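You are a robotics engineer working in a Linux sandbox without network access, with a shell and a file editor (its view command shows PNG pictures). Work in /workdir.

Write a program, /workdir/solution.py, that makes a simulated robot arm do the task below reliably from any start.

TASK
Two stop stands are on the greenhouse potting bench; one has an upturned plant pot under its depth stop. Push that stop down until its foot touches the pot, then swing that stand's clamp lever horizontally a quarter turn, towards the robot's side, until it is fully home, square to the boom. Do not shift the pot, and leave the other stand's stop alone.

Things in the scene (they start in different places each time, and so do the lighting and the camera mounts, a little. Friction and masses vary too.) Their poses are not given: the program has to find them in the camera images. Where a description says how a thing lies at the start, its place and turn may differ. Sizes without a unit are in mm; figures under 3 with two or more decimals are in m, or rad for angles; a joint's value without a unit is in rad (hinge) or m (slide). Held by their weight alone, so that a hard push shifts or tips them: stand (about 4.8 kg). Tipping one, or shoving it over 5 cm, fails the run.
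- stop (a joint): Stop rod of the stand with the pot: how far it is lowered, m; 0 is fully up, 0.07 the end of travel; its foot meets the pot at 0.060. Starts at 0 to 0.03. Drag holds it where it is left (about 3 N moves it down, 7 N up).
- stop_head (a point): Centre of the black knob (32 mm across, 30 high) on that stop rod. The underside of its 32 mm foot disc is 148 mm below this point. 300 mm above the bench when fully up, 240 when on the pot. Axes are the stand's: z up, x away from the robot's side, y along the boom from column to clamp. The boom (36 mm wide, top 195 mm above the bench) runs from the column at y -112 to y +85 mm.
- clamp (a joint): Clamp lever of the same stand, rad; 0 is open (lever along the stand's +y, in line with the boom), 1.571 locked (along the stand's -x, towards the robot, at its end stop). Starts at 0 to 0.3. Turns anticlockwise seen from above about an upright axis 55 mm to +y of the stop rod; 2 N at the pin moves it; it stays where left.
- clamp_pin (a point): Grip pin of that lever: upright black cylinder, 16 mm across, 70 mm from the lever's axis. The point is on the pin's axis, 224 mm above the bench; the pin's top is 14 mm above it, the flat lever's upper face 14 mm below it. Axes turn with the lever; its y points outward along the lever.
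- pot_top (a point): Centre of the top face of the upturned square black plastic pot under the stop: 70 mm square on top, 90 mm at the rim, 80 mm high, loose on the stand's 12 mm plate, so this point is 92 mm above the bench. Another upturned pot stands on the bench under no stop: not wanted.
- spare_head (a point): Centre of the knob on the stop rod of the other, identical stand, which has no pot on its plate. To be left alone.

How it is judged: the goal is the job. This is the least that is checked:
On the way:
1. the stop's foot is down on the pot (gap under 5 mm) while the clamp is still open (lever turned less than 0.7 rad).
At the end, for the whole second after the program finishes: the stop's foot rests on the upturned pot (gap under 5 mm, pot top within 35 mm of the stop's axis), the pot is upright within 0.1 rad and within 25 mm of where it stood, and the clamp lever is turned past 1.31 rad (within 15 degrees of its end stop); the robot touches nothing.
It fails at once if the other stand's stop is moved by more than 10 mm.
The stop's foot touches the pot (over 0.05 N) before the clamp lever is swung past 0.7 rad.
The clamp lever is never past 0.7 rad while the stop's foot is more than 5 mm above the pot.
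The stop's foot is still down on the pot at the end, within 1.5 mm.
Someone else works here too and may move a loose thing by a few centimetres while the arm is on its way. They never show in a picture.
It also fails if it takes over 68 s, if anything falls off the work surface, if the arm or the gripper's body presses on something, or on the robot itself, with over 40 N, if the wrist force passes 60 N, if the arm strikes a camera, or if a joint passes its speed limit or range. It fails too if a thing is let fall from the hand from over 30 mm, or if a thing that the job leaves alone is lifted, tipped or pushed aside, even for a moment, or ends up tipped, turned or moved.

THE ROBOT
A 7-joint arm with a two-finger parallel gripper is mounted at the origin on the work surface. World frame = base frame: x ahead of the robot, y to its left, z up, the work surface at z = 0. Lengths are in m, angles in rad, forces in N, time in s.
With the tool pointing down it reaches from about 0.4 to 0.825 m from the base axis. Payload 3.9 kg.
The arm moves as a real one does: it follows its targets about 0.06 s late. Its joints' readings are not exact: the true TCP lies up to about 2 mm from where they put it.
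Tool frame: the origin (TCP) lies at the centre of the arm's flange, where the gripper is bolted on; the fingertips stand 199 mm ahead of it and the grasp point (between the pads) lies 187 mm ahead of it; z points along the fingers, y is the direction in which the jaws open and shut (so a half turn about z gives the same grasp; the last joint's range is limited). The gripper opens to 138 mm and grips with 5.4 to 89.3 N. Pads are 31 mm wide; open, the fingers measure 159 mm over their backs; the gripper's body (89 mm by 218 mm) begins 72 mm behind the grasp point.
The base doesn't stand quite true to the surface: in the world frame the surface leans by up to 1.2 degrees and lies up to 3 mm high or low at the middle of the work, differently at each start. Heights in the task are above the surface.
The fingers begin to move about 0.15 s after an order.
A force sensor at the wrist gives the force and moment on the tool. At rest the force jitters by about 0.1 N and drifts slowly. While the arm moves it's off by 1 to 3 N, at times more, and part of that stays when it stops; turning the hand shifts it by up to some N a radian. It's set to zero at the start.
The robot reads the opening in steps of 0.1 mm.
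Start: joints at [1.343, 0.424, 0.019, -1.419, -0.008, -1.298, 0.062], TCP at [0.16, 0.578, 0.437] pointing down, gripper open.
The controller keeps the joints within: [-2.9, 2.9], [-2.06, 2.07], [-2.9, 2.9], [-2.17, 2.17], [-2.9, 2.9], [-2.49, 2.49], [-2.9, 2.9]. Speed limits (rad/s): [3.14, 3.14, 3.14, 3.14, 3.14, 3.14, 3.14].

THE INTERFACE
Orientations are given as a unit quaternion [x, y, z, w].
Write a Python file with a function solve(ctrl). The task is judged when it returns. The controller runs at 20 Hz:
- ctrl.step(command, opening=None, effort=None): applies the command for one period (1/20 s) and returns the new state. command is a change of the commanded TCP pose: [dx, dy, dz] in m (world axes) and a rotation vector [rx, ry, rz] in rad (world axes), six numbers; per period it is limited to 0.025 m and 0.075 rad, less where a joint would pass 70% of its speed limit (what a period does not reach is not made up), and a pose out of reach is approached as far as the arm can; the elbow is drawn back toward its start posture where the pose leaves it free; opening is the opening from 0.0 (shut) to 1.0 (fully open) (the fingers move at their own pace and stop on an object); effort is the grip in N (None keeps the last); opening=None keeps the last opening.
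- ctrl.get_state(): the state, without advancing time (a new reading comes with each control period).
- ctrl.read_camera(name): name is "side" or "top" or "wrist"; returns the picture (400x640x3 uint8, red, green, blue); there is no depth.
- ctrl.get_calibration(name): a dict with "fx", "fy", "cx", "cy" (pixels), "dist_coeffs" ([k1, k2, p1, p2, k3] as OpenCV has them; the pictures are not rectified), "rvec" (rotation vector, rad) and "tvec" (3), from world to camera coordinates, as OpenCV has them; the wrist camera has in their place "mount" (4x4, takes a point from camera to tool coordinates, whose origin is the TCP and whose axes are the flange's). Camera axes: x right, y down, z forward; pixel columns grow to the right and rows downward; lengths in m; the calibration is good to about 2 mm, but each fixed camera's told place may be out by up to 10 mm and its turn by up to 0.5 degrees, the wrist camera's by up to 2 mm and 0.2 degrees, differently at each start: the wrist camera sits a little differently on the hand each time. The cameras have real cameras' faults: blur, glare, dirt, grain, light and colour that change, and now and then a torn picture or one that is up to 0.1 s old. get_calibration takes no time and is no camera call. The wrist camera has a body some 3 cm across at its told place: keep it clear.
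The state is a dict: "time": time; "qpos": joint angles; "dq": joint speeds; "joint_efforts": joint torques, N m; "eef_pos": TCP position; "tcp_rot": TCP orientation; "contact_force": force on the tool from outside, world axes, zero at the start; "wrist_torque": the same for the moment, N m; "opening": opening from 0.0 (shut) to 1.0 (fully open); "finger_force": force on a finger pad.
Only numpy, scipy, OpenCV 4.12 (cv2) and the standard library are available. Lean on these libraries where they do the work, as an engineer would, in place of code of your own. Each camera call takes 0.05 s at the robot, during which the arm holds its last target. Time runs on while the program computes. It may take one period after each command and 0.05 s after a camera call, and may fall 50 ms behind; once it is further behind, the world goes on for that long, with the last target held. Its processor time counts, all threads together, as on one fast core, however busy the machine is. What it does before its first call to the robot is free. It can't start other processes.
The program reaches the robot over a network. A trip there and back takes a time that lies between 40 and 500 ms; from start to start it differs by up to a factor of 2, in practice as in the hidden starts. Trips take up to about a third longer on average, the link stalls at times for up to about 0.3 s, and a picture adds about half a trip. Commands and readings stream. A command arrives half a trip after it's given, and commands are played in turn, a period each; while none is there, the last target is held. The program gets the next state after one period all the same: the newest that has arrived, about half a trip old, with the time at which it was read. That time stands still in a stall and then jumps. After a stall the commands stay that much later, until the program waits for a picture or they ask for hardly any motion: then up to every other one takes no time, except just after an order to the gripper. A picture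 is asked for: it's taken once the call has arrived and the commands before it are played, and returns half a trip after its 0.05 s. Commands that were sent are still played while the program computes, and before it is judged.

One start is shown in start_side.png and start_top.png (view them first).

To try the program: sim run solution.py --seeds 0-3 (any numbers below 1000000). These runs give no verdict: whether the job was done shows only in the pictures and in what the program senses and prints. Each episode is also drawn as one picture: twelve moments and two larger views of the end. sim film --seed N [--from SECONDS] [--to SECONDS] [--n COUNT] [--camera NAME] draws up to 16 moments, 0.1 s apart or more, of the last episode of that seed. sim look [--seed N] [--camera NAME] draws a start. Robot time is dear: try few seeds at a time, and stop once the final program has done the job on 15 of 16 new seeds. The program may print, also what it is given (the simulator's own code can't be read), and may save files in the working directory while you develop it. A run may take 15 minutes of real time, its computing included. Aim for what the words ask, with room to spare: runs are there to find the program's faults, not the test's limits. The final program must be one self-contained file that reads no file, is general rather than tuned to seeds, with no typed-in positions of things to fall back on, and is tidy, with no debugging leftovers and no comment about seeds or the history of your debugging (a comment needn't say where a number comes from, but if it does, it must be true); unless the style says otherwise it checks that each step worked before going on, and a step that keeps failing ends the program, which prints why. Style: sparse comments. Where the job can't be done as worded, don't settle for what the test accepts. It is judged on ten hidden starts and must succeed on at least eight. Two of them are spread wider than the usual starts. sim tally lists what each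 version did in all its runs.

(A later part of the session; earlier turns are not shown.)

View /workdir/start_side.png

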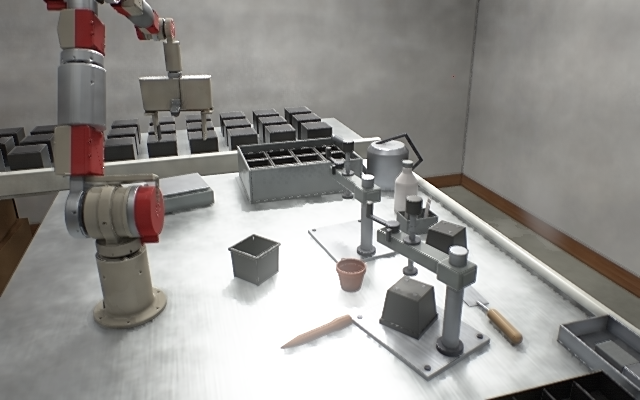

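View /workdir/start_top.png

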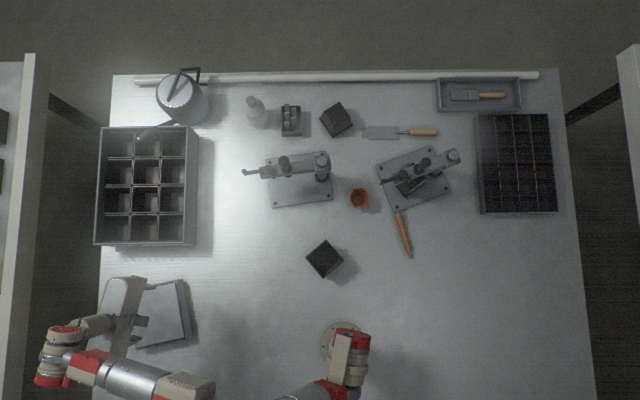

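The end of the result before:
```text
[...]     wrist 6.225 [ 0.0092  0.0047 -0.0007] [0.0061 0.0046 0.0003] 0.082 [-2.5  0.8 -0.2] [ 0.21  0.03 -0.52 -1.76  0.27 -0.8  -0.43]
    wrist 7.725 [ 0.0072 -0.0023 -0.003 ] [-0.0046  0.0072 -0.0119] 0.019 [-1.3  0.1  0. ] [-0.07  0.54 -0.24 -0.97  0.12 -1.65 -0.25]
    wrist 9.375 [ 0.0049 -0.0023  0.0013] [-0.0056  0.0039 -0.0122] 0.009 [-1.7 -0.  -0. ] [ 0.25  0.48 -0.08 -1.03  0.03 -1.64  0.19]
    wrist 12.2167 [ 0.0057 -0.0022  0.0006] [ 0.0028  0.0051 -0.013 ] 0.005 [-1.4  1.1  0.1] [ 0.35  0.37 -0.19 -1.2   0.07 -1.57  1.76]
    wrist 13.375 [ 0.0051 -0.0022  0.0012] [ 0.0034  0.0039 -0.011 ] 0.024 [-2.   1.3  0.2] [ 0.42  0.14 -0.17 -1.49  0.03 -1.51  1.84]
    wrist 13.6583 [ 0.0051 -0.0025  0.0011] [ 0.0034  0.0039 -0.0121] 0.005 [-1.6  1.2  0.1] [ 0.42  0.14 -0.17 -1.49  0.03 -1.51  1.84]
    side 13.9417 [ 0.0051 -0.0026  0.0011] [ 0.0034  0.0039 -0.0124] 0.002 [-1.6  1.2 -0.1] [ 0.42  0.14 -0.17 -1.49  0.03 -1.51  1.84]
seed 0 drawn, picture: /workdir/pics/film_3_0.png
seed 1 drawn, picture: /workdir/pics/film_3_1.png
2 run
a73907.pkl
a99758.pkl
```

```bash
cd /workdir; python3 -c "
import cv2,numpy as np,pickle
for j,f in enumerate(['a73907','a99758']):
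  V=pickle.load(open(f'data/{f}.pkl','rb'));I=[v[1][...,::-1] for v in V[2:9]+V[10:]]
  cv2.imwrite(f'm{j}.png',np.vstack([np.hstack(I[i:i+2]) for i in range(0,8,2)]))"
```

View /workdir/m0.png

View /workdir/m1.png

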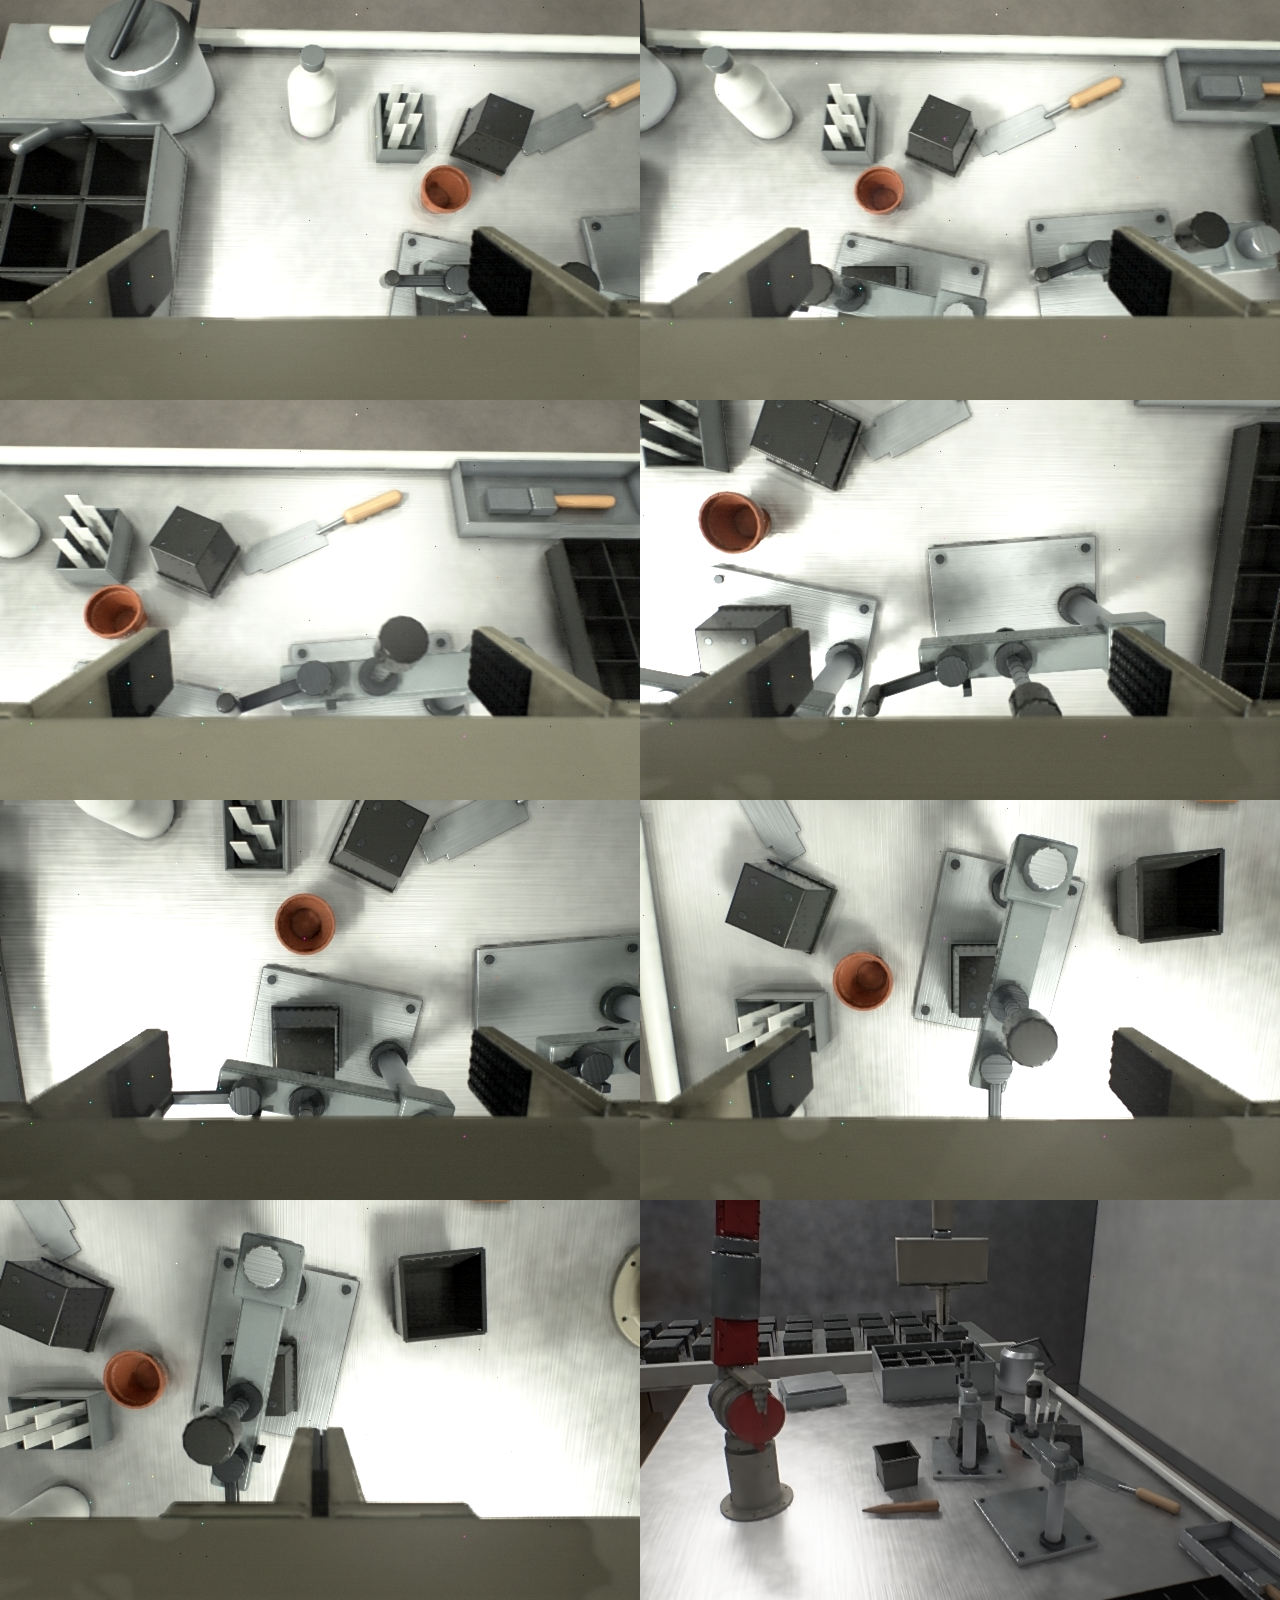

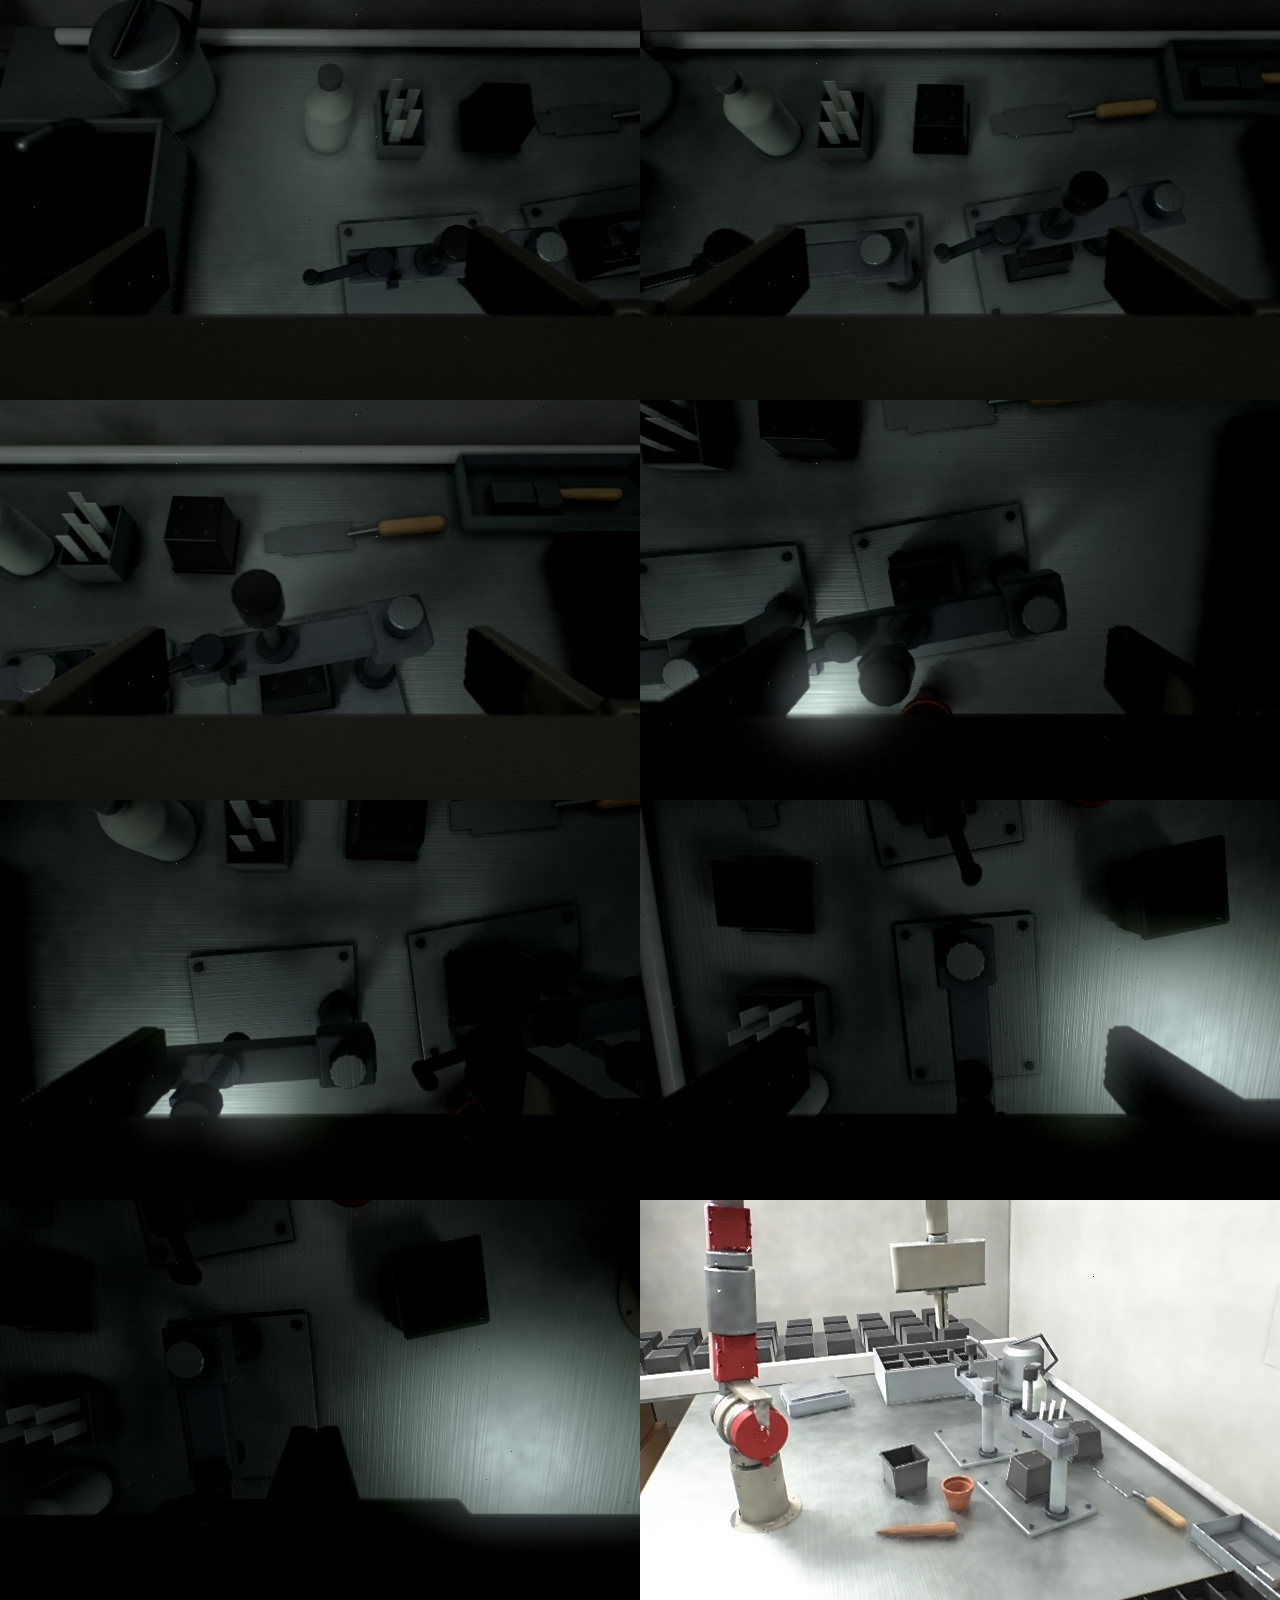

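```bash
cd /workdir; python3 -c "
import cv2,numpy as np,pickle
V=pickle.load(open('data/a73907.pkl','rb'));W=pickle.load(open('data/a99758.pkl','rb'))
def c(im,x,y,w=320,h=240): return cv2.resize(im[y:y+h,x:x+w,::-1],(960,720),interpolation=cv2.INTER_CUBIC)
cv2.imwrite('m.png',np.vstack([np.hstack([c(V[5][1],210,100),c(V[4][1],190,100)]),np.hstack([c(W[1][1],260,140,280,210),c(V[1][1],260,140,320,240)])]))"
```

View /workdir/m.png

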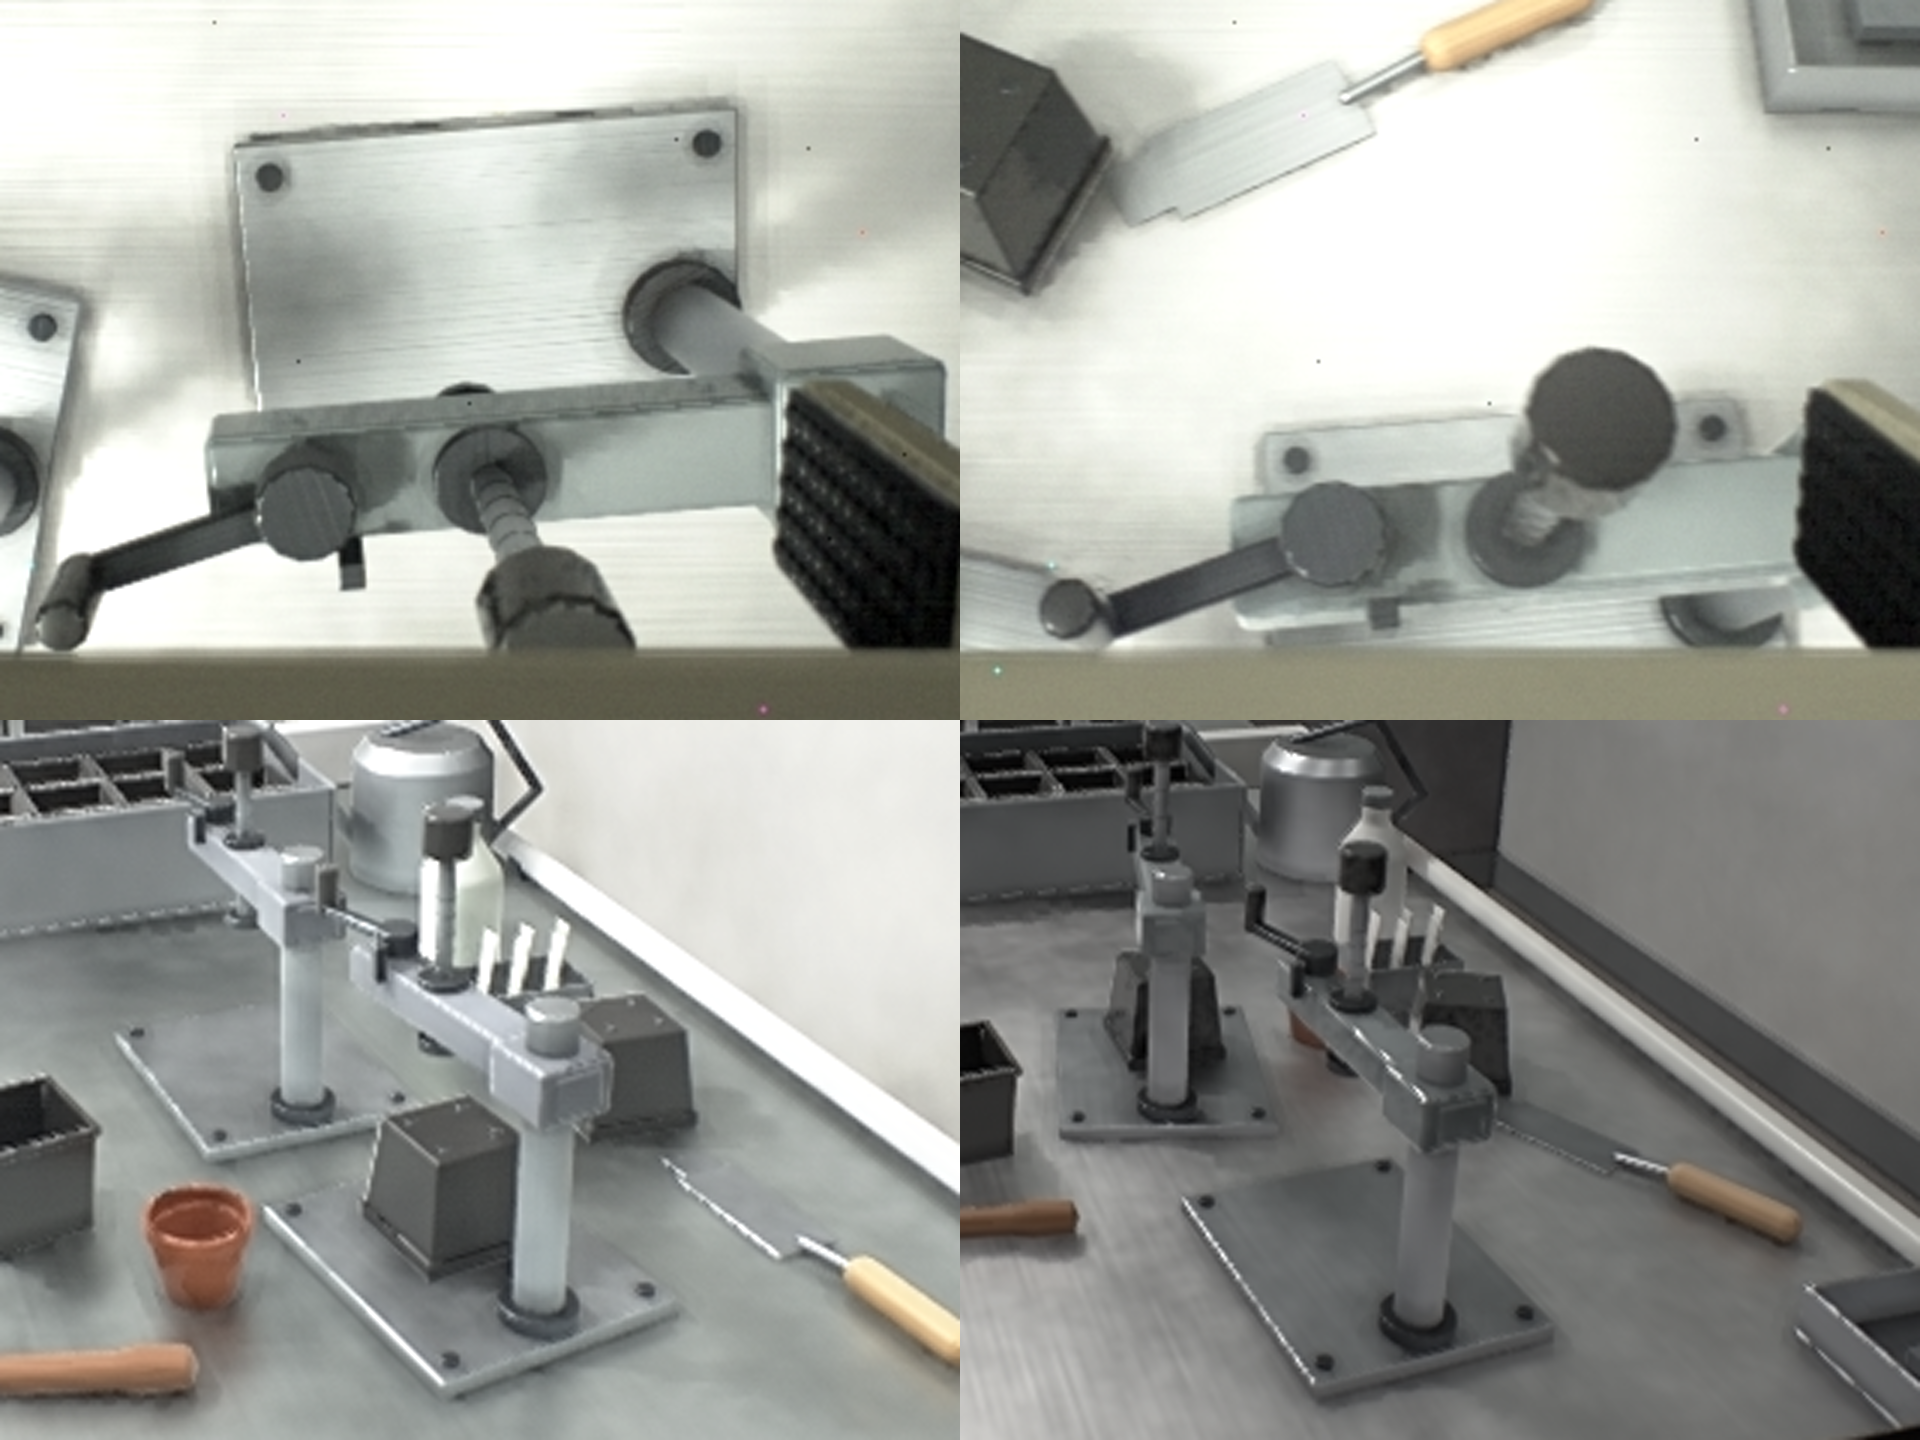

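```bash
cd /workdir; cat > tri.py <<'E'
import cv2,numpy as np,pickle
from scipy.spatial.transform import Rotation as R
np.set_printoptions(precision=1,suppress=True)
V=pickle.load(open('data/a73907.pkl','rb'))
def ray(v,u):
    n,im,c,s=v
    if n=='wrist':
        r=R.from_quat(s['tcp_rot']).as_matrix(); Rc=r@c['mount'][:3,:3]; o=s['eef_pos']+r@c['mount'][:3,3]
    else:
        Rc=R.from_rotvec(c['rvec']).as_matrix().T;o=-Rc@c['tvec']
    d=Rc@[(u[0]-c['cx'])/c['fx'],(u[1]-c['cy'])/c['fy'],1];return o,d/np.linalg.norm(d)
def tri(*a):
    A=0;b=0
    for i,u in a:
        o,d=ray(V[i],u);M=np.eye(3)-np.outer(d,d);A=A+M;b=b+M@o
    return np.linalg.solve(A,b)*1e3
def pl(a,z):
    o,d=ray(V[a[0]],a[1]);return (o+d*(z/1e3-o[2])/d[2])*1e3
a=lambda x,y:(5,(210+(x-1)/3,100+(y-1)/3));b=lambda x,y:(4,(190+(x-961)/3,100+(y-1)/3));s=lambda x,y:(1,(260+(x-961)/3,140+(y-721)/3))
P=dict(b1=tri(a(270,177),b(1296,460),(3,(402,227))),b2=tri(a(707,143),b(1713,428),(3,(520,218))),hub=tri(a(305,514),b(1333,531),(6,(597,264))),pin=tri(a(62,624),b(1067,606)),knob=tri(b(1603,419),(3,(570,229))),bush=tri(a(490,482),b(1528,527)))
z=P['b1'][2]-3
P.update(c1=pl(a(234,148),z),c2=pl(a(736,108),z),fl=pl(a(682,320),z+8),bo=pl(b(1233,497),195),bo2=pl(b(1233,615),195))
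d=P['b1']-P['b2'];yaw=np.arctan2(-d[0],d[1]);print(yaw,P['knob'])
for k,p in P.items(): print(k,R.from_euler('z',-yaw).apply(p-P['knob']*[1,1,0]))
print('left')
P=dict(cap=tri((7,(407,68)),(8,(264,67))),knob=tri((7,(392,241)),(8,(208,241))),b1=tri((7,(315,64)),(6,(412,208))),b2=tri((7,(286,210)),(6,(272,179))),b3=tri((7,(433,89)),(8,(345,90))),k1=tri((7,(377,35)),(8,(241,32))),k2=tri((7,(440,48)),(8,(305,42))),k3=tri((7,(365,93)),(8,(233,97))),k4=tri((7,(428,107)),(8,(294,105))),hub=tri((7,(356,268)),(6,(243,298))))
d=P['b2']-P['b1'];yaw=np.arctan2(-d[0],d[1]);print(yaw,P['knob'])
for k,p in P.items(): print(k,R.from_euler('z',-yaw).apply(p-P['knob']*[1,1,0]))
for i in (0,1): print(ray(V[i],(320,200)))
E
python3 tri.py
```

```text
0.07725845458629213 [ 562.3 -194.2  316. ]
b1 [75.7 62.2 17.2]
b2 [  75.7 -124.2   16. ]
hub [  3.1  49.5 219.1]
pin [-14.8 116.3 239.5]
knob [  0.   0. 316.]
bush [  3.   -4.7 206.3]
c1 [89.7 70.5 14.2]
c2 [  88.  -145.5   14.2]
fl [  -1.4 -117.9   22.2]
bo [ 20.6  82.5 195. ]
bo2 [-13.1  83.7 195. ]
left
-0.2180139292446858 [519.  104.3 315.7]
cap [  -1.2 -110.2  223.3]
knob [  0.    0.  315.7]
b1 [  74.  -121.3   18.1]
b2 [74.  68.8 15.8]
b3 [ -74.  -119.7   32.5]
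k1 [  24.5 -133.5  201.3]
k2 [ -26.9 -135.4  202.1]
k3 [ 23.1 -85.4 201.9]
k4 [-28.  -87.2 208.7]
hub [ -1.7  59.3 210.4]
(array([0.3, 0.1, 1.4]), array([ 0.2,  0. , -1. ]))
(array([ 0.2, -1.1,  0.6]), array([ 0.3,  0.9, -0.4]))
```

```bash
cd /workdir; cat > vis.py <<'E'
"""Lower the depth stop onto the pot, then swing that stand's clamp lever home."""
from collections import namedtuple

import cv2
import numpy as np
from scipy.ndimage import maximum_filter
from scipy.spatial.transform import Rotation

# A stand's pose is a vector with these entries; its origin is on the bench under the stop rod.
X, Y, Z, YAW, PITCH, ROLL, STOP, CLAMP = range(8)
POSE_SPREAD = np.array([0.05, 0.05, 0.004, 0.3, 0.01, 0.01, 0.03, 0.3])

KNOB_TOP = 0.315
STOP_ON_POT = 0.060
PIN_TOP = 0.238
PIN_RADIUS = 0.008
LEVER_AXIS = np.array([0.0, 0.055, 0.0])
LEVER_LENGTH = 0.070
HOME = np.pi / 2
UP = np.array([0.0, 0.0, 1.0])

# Upright solids: size is (radius,) for a cylinder and (half x, half y) for a box.
Part = namedtuple("Part", "x y size bottom top joint dark")
PARTS = [
    Part(0, -0.028, (0.088, 0.108), 0.000, 0.012, None, False),  # plate
    *[Part(x, y, (0.0055,), 0.012, 0.015, None, True)  # bolts
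      for x in (-0.074, 0.074) for y in (-0.122, 0.066)],
    Part(0, -0.112, (0.024,), 0.012, 0.022, None, True),  # flange
    Part(0, -0.112, (0.016,), 0.022, 0.222, None, False),  # column
    Part(0, -0.112, (0.025, 0.025), 0.160, 0.201, None, False),  # boom holder
    Part(0, -0.001, (0.018, 0.086), 0.168, 0.195, None, False),  # boom
    Part(0, 0, (0.017,), 0.195, 0.201, None, True),  # bush
    Part(0, 0.055, (0.014,), 0.196, 0.215, None, True),  # lever hub
    Part(0, 0, (0.006,), 0.158, 0.285, STOP, False),  # rod
    Part(0, 0, (0.016,), 0.285, KNOB_TOP, STOP, True),  # knob
    Part(0, 0.095, (0.007, 0.030), 0.202, 0.210, CLAMP, True),  # lever
    Part(0, 0.125, (PIN_RADIUS,), 0.210, PIN_TOP, CLAMP, True),  # pin
]
POT_SPACE = Part(0, 0, (0.058,), 0.012, 0.092, None, False)
POT_CORE = Part(0, 0, (0.032,), 0.012, 0.088, None, True)

# Points on a stand's outline; polarity is the sign of the brightness step there, 0 if unknown.
Edges = namedtuple("Edges", "points tangents joints polarity")


class Failure(Exception):
    pass


def turn(angle):
    c, s = np.cos(angle), np.sin(angle)
    return np.array([[c, -s, 0], [s, c, 0], [0, 0, 1]])


def stand_axes(pose):
    return Rotation.from_euler("zyx", pose[YAW:ROLL + 1]).as_matrix()


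def link_frames(pose):
    """Rotation and origin, in the world, of the stand's body, stop and lever."""
    axes, origin = stand_axes(pose), pose[:3]
    lever = axes @ turn(pose[CLAMP])
    return {None: (axes, origin),
            STOP: (axes, origin - axes[:, 2] * pose[STOP]),
            CLAMP: (lever, origin + (axes - lever) @ LEVER_AXIS)}


def to_world(pose, points, joints):
    world = np.empty_like(points)
    for joint, (axes, origin) in link_frames(pose).items():
        rows = joints == (joint or 0)
        world[rows] = points[rows] @ axes.T + origin
    return world


def rim(part, z, spacing):
    """Points and anticlockwise tangents round a part at height z."""
    centre = np.array([part.x, part.y, z])
    if len(part.size) == 1:
        count = max(8, int(2 * np.pi * part.size[0] / (0.6 * spacing)))
        a = np.arange(count) * 2 * np.pi / count
        radial = np.c_[np.cos(a), np.sin(a), 0 * a]
        return centre + part.size[0] * radial, np.cross(UP, radial)
    points, tangents = [], []
    for side in range(4):
        outward, along = turn(side * np.pi / 2).T[:2]
        reach, half = part.size[side % 2], part.size[1 - side % 2]
        steps = np.linspace(-half, half, max(2, int(2 * half / spacing)) + 2)[1:-1]
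        points.append(centre + reach * outward + np.outer(steps, along))
        tangents.append(np.tile(along, (len(steps), 1)))
    return np.vstack(points), np.vstack(tangents)


def uprights(part, eye, spacing):
    """Points and tangents on a part's upright edges as seen from eye."""
    if len(part.size) == 1:
        across = np.array([part.y - eye[1], eye[0] - part.x])
        corners = np.outer([-1, 1], across / np.linalg.norm(across)) * part.size
    else:
        corners = np.array([[1, 1], [1, -1], [-1, 1], [-1, -1]]) * part.size
    heights = np.arange(part.bottom + spacing / 3, part.top, spacing)
    points = np.array([[part.x + x, part.y + y, z] for x, y in corners for z in heights])
    return points.reshape(-1, 3), np.tile(UP, (len(points), 1))


def cast(pose, parts, eye, targets):
    """First part hit (-1: none) on each ray from eye, and its range, the target being at 1."""
    frames, ranges = link_frames(pose), []
    for part in parts:
        axes, origin = frames[part.joint]
        o = (eye - origin) @ axes - [part.x, part.y, 0]
        d = (targets - eye) @ axes + 1e-12
        spans = [((part.bottom - o[2]) / d[:, 2], (part.top - o[2]) / d[:, 2])]
        if len(part.size) == 1:
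            a, b = d[:, 0] ** 2 + d[:, 1] ** 2, d[:, :2] @ o[:2]
            root = np.sqrt(np.maximum(b * b - a * (o[:2] @ o[:2] - part.size[0] ** 2), 0))
            spans.append(((-b - root) / a, (-b + root) / a))
        else:
            spans += [((-h - o[k]) / d[:, k], (h - o[k]) / d[:, k]) for k, h in enumerate(part.size)]
        spans = np.array(spans)
        enter, leave = spans.min(1).max(0), spans.max(1).min(0)
        ranges.append(np.where(enter < leave, enter, np.inf))
    nearest = np.min(ranges, 0)
    return np.where(np.isfinite(nearest), np.argmin(ranges, 0), -1), nearest


def sample(image, pixels):
    pixels = np.clip(pixels, -1e4, 1e4).astype(np.float32)
    flat = pixels.ndim == 2
    values = cv2.remap(image, pixels[None] if flat else pixels, None, cv2.INTER_LINEAR)
    return values[0] if flat else values


def edge_field(image, floor):
    """Image gradient, scaled so that any edge that stands out locally has a length near 1."""
    grad = np.dstack([cv2.Sobel(image, cv2.CV_32F, 1, 0), cv2.Sobel(image, cv2.CV_32F, 0, 1)]) / 8
    power = grad[..., 0] ** 2 + grad[..., 1] ** 2
    return grad / np.sqrt(0.5 * power + cv2.GaussianBlur(power, (0, 0), 3) + floor ** 2)[..., None]


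class View:
    """One picture with its camera's pose. Wrist pictures are taken with the jaws shut."""

    def __init__(self, name, picture, calibration, state):
        self.calibration = calibration
        self.valid = np.ones(picture.shape[:2], np.float32)
        if name == "wrist":
            tool = Rotation.from_quat(state["tcp_rot"]).as_matrix()
            mount = np.asarray(calibration["mount"])
            self.axes, self.eye = tool @ mount[:3, :3], state["eef_pos"] + tool @ mount[:3, 3]
            self.valid[295:] = self.valid[218:, 275:365] = 0  # the gripper itself
            self.slack = 1.5  # pixels by which the calibration may be out
        else:
            self.axes = Rotation.from_rotvec(calibration["rvec"]).as_matrix().T
            self.eye = -self.axes @ calibration["tvec"]
            self.slack = 3.5
        grey = cv2.cvtColor(picture.astype(np.float32), cv2.COLOR_RGB2GRAY)
        self.shade = cv2.GaussianBlur(np.log(grey + 2 + 0.1 * float(grey.mean())), (0, 0), 0.8)
        self.field = edge_field(self.shade, 0.015) * self.valid[..., None]

    def project(self, points):
        c = self.calibration
        k1, k2, p1, p2, k3 = c["dist_coeffs"]
        local = (points - self.eye) @ self.axes
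        depth = np.maximum(local[..., 2], 1e-3)
        x, y = local[..., 0] / depth, local[..., 1] / depth
        r = np.minimum(x * x + y * y, 1.5)
        gain = 1 + r * (k1 + r * (k2 + r * k3)) + 2 * p1 * y + 2 * p2 * x
        return np.stack([c["fx"] * (x * gain + p2 * r) + c["cx"],
                         c["fy"] * (y * gain + p1 * r) + c["cy"]], -1)

    def pixel_size(self, point):
        return np.linalg.norm(point - self.eye) / self.calibration["fx"]

    def edges(self, pose):
        """The outline that a stand at this pose would show."""
        frames, pieces = link_frames(pose), []
        pixel = self.pixel_size(pose[:3] + 0.2 * UP)
        spacing = 0.003 + 2 * pixel
        for part in PARTS:
            axes, origin = frames[part.joint]
            for points, tangents in (rim(part, part.top, spacing), rim(part, part.bottom, spacing),
                                     uprights(part, (self.eye - origin) @ axes, spacing)):
                pieces.append((points, tangents, np.full(len(points), part.joint or 0)))
        points, tangents, joints = map(np.concatenate, zip(*pieces))
        world = to_world(pose, points, joints)
        aside = np.cross(world - self.eye, to_world(pose, points + tangents, joints) - world)
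        aside *= pixel / np.linalg.norm(aside, axis=1, keepdims=True)
        hits, ranges = cast(pose, PARTS + [POT_SPACE], self.eye,
                            np.vstack([world, world - aside, world + aside]))
        _, before, after = hits.reshape(3, -1)
        dark = np.array([part.dark for part in PARTS] + [False, False], float)
        keep = (ranges[:len(world)] > 0.998) & (before != after) & (dark[before] * dark[after] == 0)
        keep &= sample(self.valid, self.project(world)) > 0.99
        return Edges(points[keep], tangents[keep], joints[keep], (dark[before] - dark[after])[keep])

    def trace(self, pose, edges):
        """Pixel positions and normals of an outline."""
        pixels = self.project(to_world(pose, edges.points, edges.joints))
        along = self.project(to_world(pose, edges.points + 1e-4 * edges.tangents, edges.joints)) - pixels
        return pixels, along[:, ::-1] * [-1, 1] / np.linalg.norm(along, axis=1, keepdims=True)

    def response(self, pixels, normals, polarity, offsets):
        """How well the picture shows each edge, at some offsets along its normal."""
        grad = sample(self.field, pixels[:, None] + offsets[:, None] * normals[:, None])
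        nx, ny, sign = normals[:, :1], normals[:, 1:], polarity[:, None]
        across = grad[..., 0] * nx + grad[..., 1] * ny
        along = grad[..., 0] * ny - grad[..., 1] * nx
        return np.maximum(np.where(sign == 0, abs(across), sign * across) - abs(along), 0)


def candidates(view, centre, radius, yaws, count):
    """Likely stand poses, by matching the parts' top rims in plan views at their heights."""
    cell, margin = 0.004, 45
    half = int(radius / cell)
    size = 2 * half + 1
    ticks = cell * np.arange(-half - margin, half + margin + 1)
    gx, gy = np.meshgrid(centre[0] + ticks, centre[1] + ticks)
    shade = cv2.GaussianBlur(view.shade, (0, 0), 0.3 * cell / view.pixel_size(np.r_[centre[:2], 0.1]))
    scores = np.zeros((len(yaws), size, size), np.float32)
    plans = {}
    for part in PARTS:
        z = round(part.top - 0.015 * (part.joint == STOP), 2)
        if z not in plans:
            pixels = view.project(np.dstack([gx, gy, np.full_like(gx, z)]))
            field = edge_field(sample(shade, pixels), 0.02)
            field *= cv2.erode(sample(view.valid, pixels), None)[..., None]
            step = field[..., 0] + 1j * field[..., 1]
            line = step * step / (abs(step) + 1e-6)
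            plans[z] = [cv2.GaussianBlur(np.float32(c), (0, 0), 0.8)
                        for c in (step.real, step.imag, line.real, line.imag)]
        points, tangents = rim(part, z, 0.011)
        inward = np.arctan2(tangents[:, 0], -tangents[:, 1])
        channels, order = (plans[z][:2], 1) if part.dark else (plans[z][2:], 2)
        for score, yaw in zip(scores, yaws):
            cells = np.rint(points @ turn(yaw).T / cell).astype(int) + margin
            for (i, j, _), angle in zip(cells, order * (inward + yaw)):
                for channel, weight in zip(channels, (np.cos(angle), np.sin(angle))):
                    cv2.scaleAdd(channel[j:j + size, i:i + size], weight, score, score)
    best = scores.max(0)
    peaks = sorted(np.argwhere(best == maximum_filter(best, 11)), key=lambda p: -best[tuple(p)])
    return [np.array([centre[0] + ticks[i + margin], centre[1] + ticks[j + margin], 0,
                      yaws[scores[:, j, i].argmax()], 0, 0, 0.015, 0.15]) for j, i in peaks[:count]]


class Fit:
    """A stand's pose fitted to the edges in several views, each free to shift a little."""

    def __init__(self, views, guess, spread=POSE_SPREAD):
        self.views, self.guess, self.spread = views, guess.copy(), spread
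        self.pose = guess.copy()
        self.shifts = np.zeros((len(views), 2))
        self.align([4, 4, 3, 3, 2, 2])

    def polish(self):
        self.scan(STOP, np.arange(0, 0.071, 0.003))
        self.scan(CLAMP, np.arange(0, 1.6, 0.04))
        self.align([2, 2, 1.5, 1.5])
        self.align([1, 1, 1, 1])
        return self

    def outlines(self, pose):
        found = [(k, view, view.edges(pose)) for k, view in enumerate(self.views)]
        return [entry for entry in found if len(entry[2].points)]

    def align(self, widths):
        outlines = self.outlines(self.pose)
        prior = np.r_[self.spread, np.repeat([view.slack for view in self.views], 2)] ** -2.0
        for width in widths:
            matrix = np.diag(prior)
            vector = prior * np.r_[self.guess - self.pose, -self.shifts.ravel()]
            offsets = np.arange(-2.5 * width, 2.5 * width + 0.1, 0.5)
            for k, view, edges in outlines:
                pixels, normals = view.trace(self.pose, edges)
                pull = view.response(pixels + self.shifts[k], normals, edges.polarity, offsets) ** 3
                pull *= np.exp(-0.5 * (offsets / width) ** 2)
                error = pull @ offsets / (pull.sum(1) + 1e-9)
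                weight = pull.max(1) * np.where(edges.polarity == 0, 0.2, 0.4)
                jacobian = np.zeros((len(pixels), len(prior)))
                for j, nudge in enumerate(1e-5 * np.eye(8)):
                    moved = view.project(to_world(self.pose + nudge, edges.points, edges.joints))
                    jacobian[:, j] = ((moved - pixels) * normals).sum(1) / 1e-5
                jacobian[:, 8 + 2 * k:10 + 2 * k] = normals
                matrix += (jacobian.T * weight) @ jacobian
                vector += jacobian.T @ (weight * error)
            change = 1.4 * np.linalg.solve(matrix, vector)
            self.pose += change[:8]
            self.shifts += change[8:].reshape(-1, 2)

    def support(self, k, pose, edges):
        view = self.views[k]
        pixels, normals = view.trace(pose, edges)
        return view.response(pixels + self.shifts[k], normals, edges.polarity, np.arange(-1, 2)).max(1)

    def scan(self, joint, values):
        """Try a joint over its whole range and keep the best value."""
        pose, scores = self.pose.copy(), []
        for group in np.array_split(values, 4):
            pose[joint] = group.mean()
            moving = [(k, Edges(*(column[edges.joints == joint] for column in edges)))
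                      for k, _, edges in self.outlines(pose) if (edges.joints == joint).any()]
            for value in group:
                pose[joint] = value
                scores.append(sum((self.support(k, pose, edges) - 0.25).sum() for k, edges in moving))
        self.pose[joint] = self.guess[joint] = values[np.argmax(scores)]

    def scores(self):
        """For each view, the share of the expected outline that it shows."""
        scores = np.zeros(len(self.views))
        for k, _, edges in self.outlines(self.pose):
            scores[k] = self.support(k, self.pose, edges).sum() / (len(edges.points) + 20)
        return scores

    def pot_contrast(self):
        """For each view, how much darker the pot's place is than the plate round it (log ratio)."""
        axes, origin = link_frames(self.pose)[None]
        inner = np.mgrid[-0.03:0.03:9j, -0.03:0.03:9j, 0.02:0.085:5j].reshape(3, -1).T
        outer = np.mgrid[-0.08:0.08:17j, -0.1:0.07:18j, 0.012:0.012:1j].reshape(3, -1).T
        contrasts = []
        for view, shift in zip(self.views, self.shifts):
            levels = []
            for points, pot, wanted in ((outer, POT_SPACE, 0), (inner, POT_CORE, len(PARTS))):
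                world = points @ axes.T + origin
                pixels = view.project(world) + shift
                seen = cast(self.pose, PARTS + [pot], view.eye, world)[0] == wanted
                seen &= sample(view.valid, pixels) > 0.99
                if seen.sum() >= 20:
                    levels.append(np.median(sample(view.shade, pixels[seen])))
            contrasts.append(levels[0] - levels[1] if len(levels) == 2 else 0.0)
        return np.array(contrasts)
E
cat > t1.py <<'E'
import pickle,time,sys
from vis import *
np.set_printoptions(precision=3,suppress=True,linewidth=160)
def draw(rec,view,fits,S=2):
    im=rec[1][...,::-1].astype(float)/255; im=im**(np.log(.45)/np.log(im.mean()))
    im=cv2.resize((im*255).astype(np.uint8),None,fx=S,fy=S,interpolation=cv2.INTER_CUBIC)
    for pose,sh in fits:
        e=view.edges(pose)
        if not len(e.points): continue
        p,n=view.trace(pose,e)
        for q,s in zip(p+sh,e.polarity): cv2.circle(im,tuple(np.rint((q+.5)*S-.5).astype(int).tolist()),1,(0,0,255) if s else (0,255,0),-1)
    return im
if __name__=='__main__':
  for j,f in enumerate(['a73907','a99758']):
    R=pickle.load(open(f'data/{f}.pkl','rb'));V=[View(*r) for r in R]
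    t=time.process_time();C=candidates(V[0],(.6,0),.45,np.arange(-1,1.01,.07),6);print(time.process_time()-t)
    F=[]
    for c in C:
        t=time.process_time();f=Fit(V[:2],c);print(c[[0,1,3]],f.pose,f.scores(),f.pot_contrast(),time.process_time()-t);F.append(f)
    F.sort(key=lambda f:-f.scores().sum())
    G=[Fit(V[:9],f.pose).polish() for f in F[:2]]
    for f in G: print(f.pose,f.scores(),f.pot_contrast(),f.shifts.ravel().round(1))
    I=[draw(R[k],V[k],[(f.pose,f.shifts[k]) for f in G]) for k in (1,4,5,6,7,8)]
    I=[i[:,300:1220] for i in I]
    cv2.imwrite(f'm{j}.png',np.vstack([np.hstack(I[i:i+2]) for i in (0,2,4)]))
E
python3 t1.py
```

View /workdir/m0.png

```text
0.16270311299999995
[ 0.884 -0.44   0.12 ] [ 0.879 -0.431 -0.001  0.27  -0.01   0.001  0.017  0.127] [0.212 0.116] [0.128 0.19 ] 0.025731059999999806
[ 0.88  0.34 -0.09] [ 0.875  0.327 -0.001 -0.025  0.     0.007  0.007  0.413] [0.227 0.198] [ 0.025 -0.189] 0.02584531000000001
[ 0.888  0.376 -0.16 ] [ 0.899  0.37  -0.    -0.346  0.001 -0.001  0.038  0.382] [0.213 0.24 ] [ 0.027 -0.009] 0.02531456100000007
[ 0.884 -0.4    0.12 ] [ 0.872 -0.395 -0.001  0.233 -0.006  0.001  0.009 -0.099] [0.174 0.096] [0.381 0.125] 0.02494120199999994
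[ 0.876  0.284 -0.02 ] [ 0.874  0.288 -0.001 -0.008 -0.001 -0.003  0.007  0.354] [0.218 0.187] [ 0.106 -0.311] 0.02499467200000005
[ 0.376  0.016 -0.16 ] [ 0.374  0.     0.001 -0.104  0.006  0.     0.02  -0.461] [0.189 0.242] [0.944 0.524] 0.026141310000000084
[ 0.903  0.366 -0.001 -0.42  -0.    -0.001  0.03   0.639] [0.212 0.21  0.185 0.169 0.146 0.    0.355 0.121 0.148] [ 0.02   0.007  0.062  0.161 -0.029  0.     0.     0.     0.   ] [-0.4 -1.7 -1.8  2.7  0.8  0.3 -1.   0.1 -0.5  0.3  0.   0.   0.3 -1.   0.4 -0.5 -0.1  0.1]
[ 0.375 -0.001  0.    -0.089  0.002 -0.002  0.014  1.617] [0.174 0.248 0.    0.    0.    0.141 0.151 0.118 0.161] [0.93  0.545 0.    0.    0.    0.    0.    0.656 0.025] [ 1.5 -0.1 -2.3 -0.6  0.   0.   0.   0.   0.   0.   0.3  0.3  0.4 -0.4 -0.   0.5 -0.2  0. ]
0.1529723220000001
[ 0.868 -0.2    0.12 ] [ 0.881 -0.223  0.     0.09  -0.004 -0.     0.066  0.767] [0.181 0.131] [ 0.005 -0.024] 0.026778998999999803
[ 0.872 -0.416  0.12 ] [ 0.882 -0.417 -0.001  0.06   0.002 -0.001  0.055  0.698] [0.256 0.085] [0.029 0.112] 0.025017651000000196
[ 0.864 -0.124  0.12 ] [ 0.868 -0.121 -0.001  0.228 -0.005 -0.003  0.031  0.059] [0.226 0.093] [-0.088 -0.05 ] 0.026419519000000058
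[ 0.868 -0.256  0.19 ] [ 0.884 -0.251 -0.     0.063 -0.004  0.     0.068  0.785] [0.2   0.129] [ 0.005 -0.022] 0.0261916900000001
[0.82  0.052 0.05 ] [ 0.834  0.055 -0.002  0.068 -0.003 -0.003  0.04  -0.203] [0.218 0.156] [0.042 0.011] 0.02537554100000028
[0.864 0.048 0.12 ] [ 0.859  0.055  0.     0.27  -0.004 -0.004  0.025 -0.196] [0.183 0.094] [-0.221 -0.083] 0.025437070000000173
[ 0.838  0.054 -0.005  0.032 -0.014 -0.006  0.005 -0.059] [0.214 0.146 0.266 0.274 0.22  0.165 0.292 0.254 0.216] [-0.02  -0.031  0.115  0.104  1.243  0.642 -0.843 -0.934 -1.261] [ 0.8 -1.7 -0.6 -1.9  1.7  1.1  0.6 -0.3  0.6  1.3 -0.1 -0.5 -2.   0.1 -1.  -0.5 -0.1  0.8]
[ 0.888 -0.428 -0.005 -0.008 -0.01   0.001  0.037  0.249] [0.28  0.105 0.    0.302 0.226 0.327 0.    0.    0.   ] [0.025 0.133 0.    0.58  0.113 0.    0.    0.    0.   ] [-2.7 -1.9  6.1  2.2  0.   0.  -0.3  0.5 -0.2 -0.5 -0.1  0.3  0.   0.   0.   0.   0.   0. ]
```

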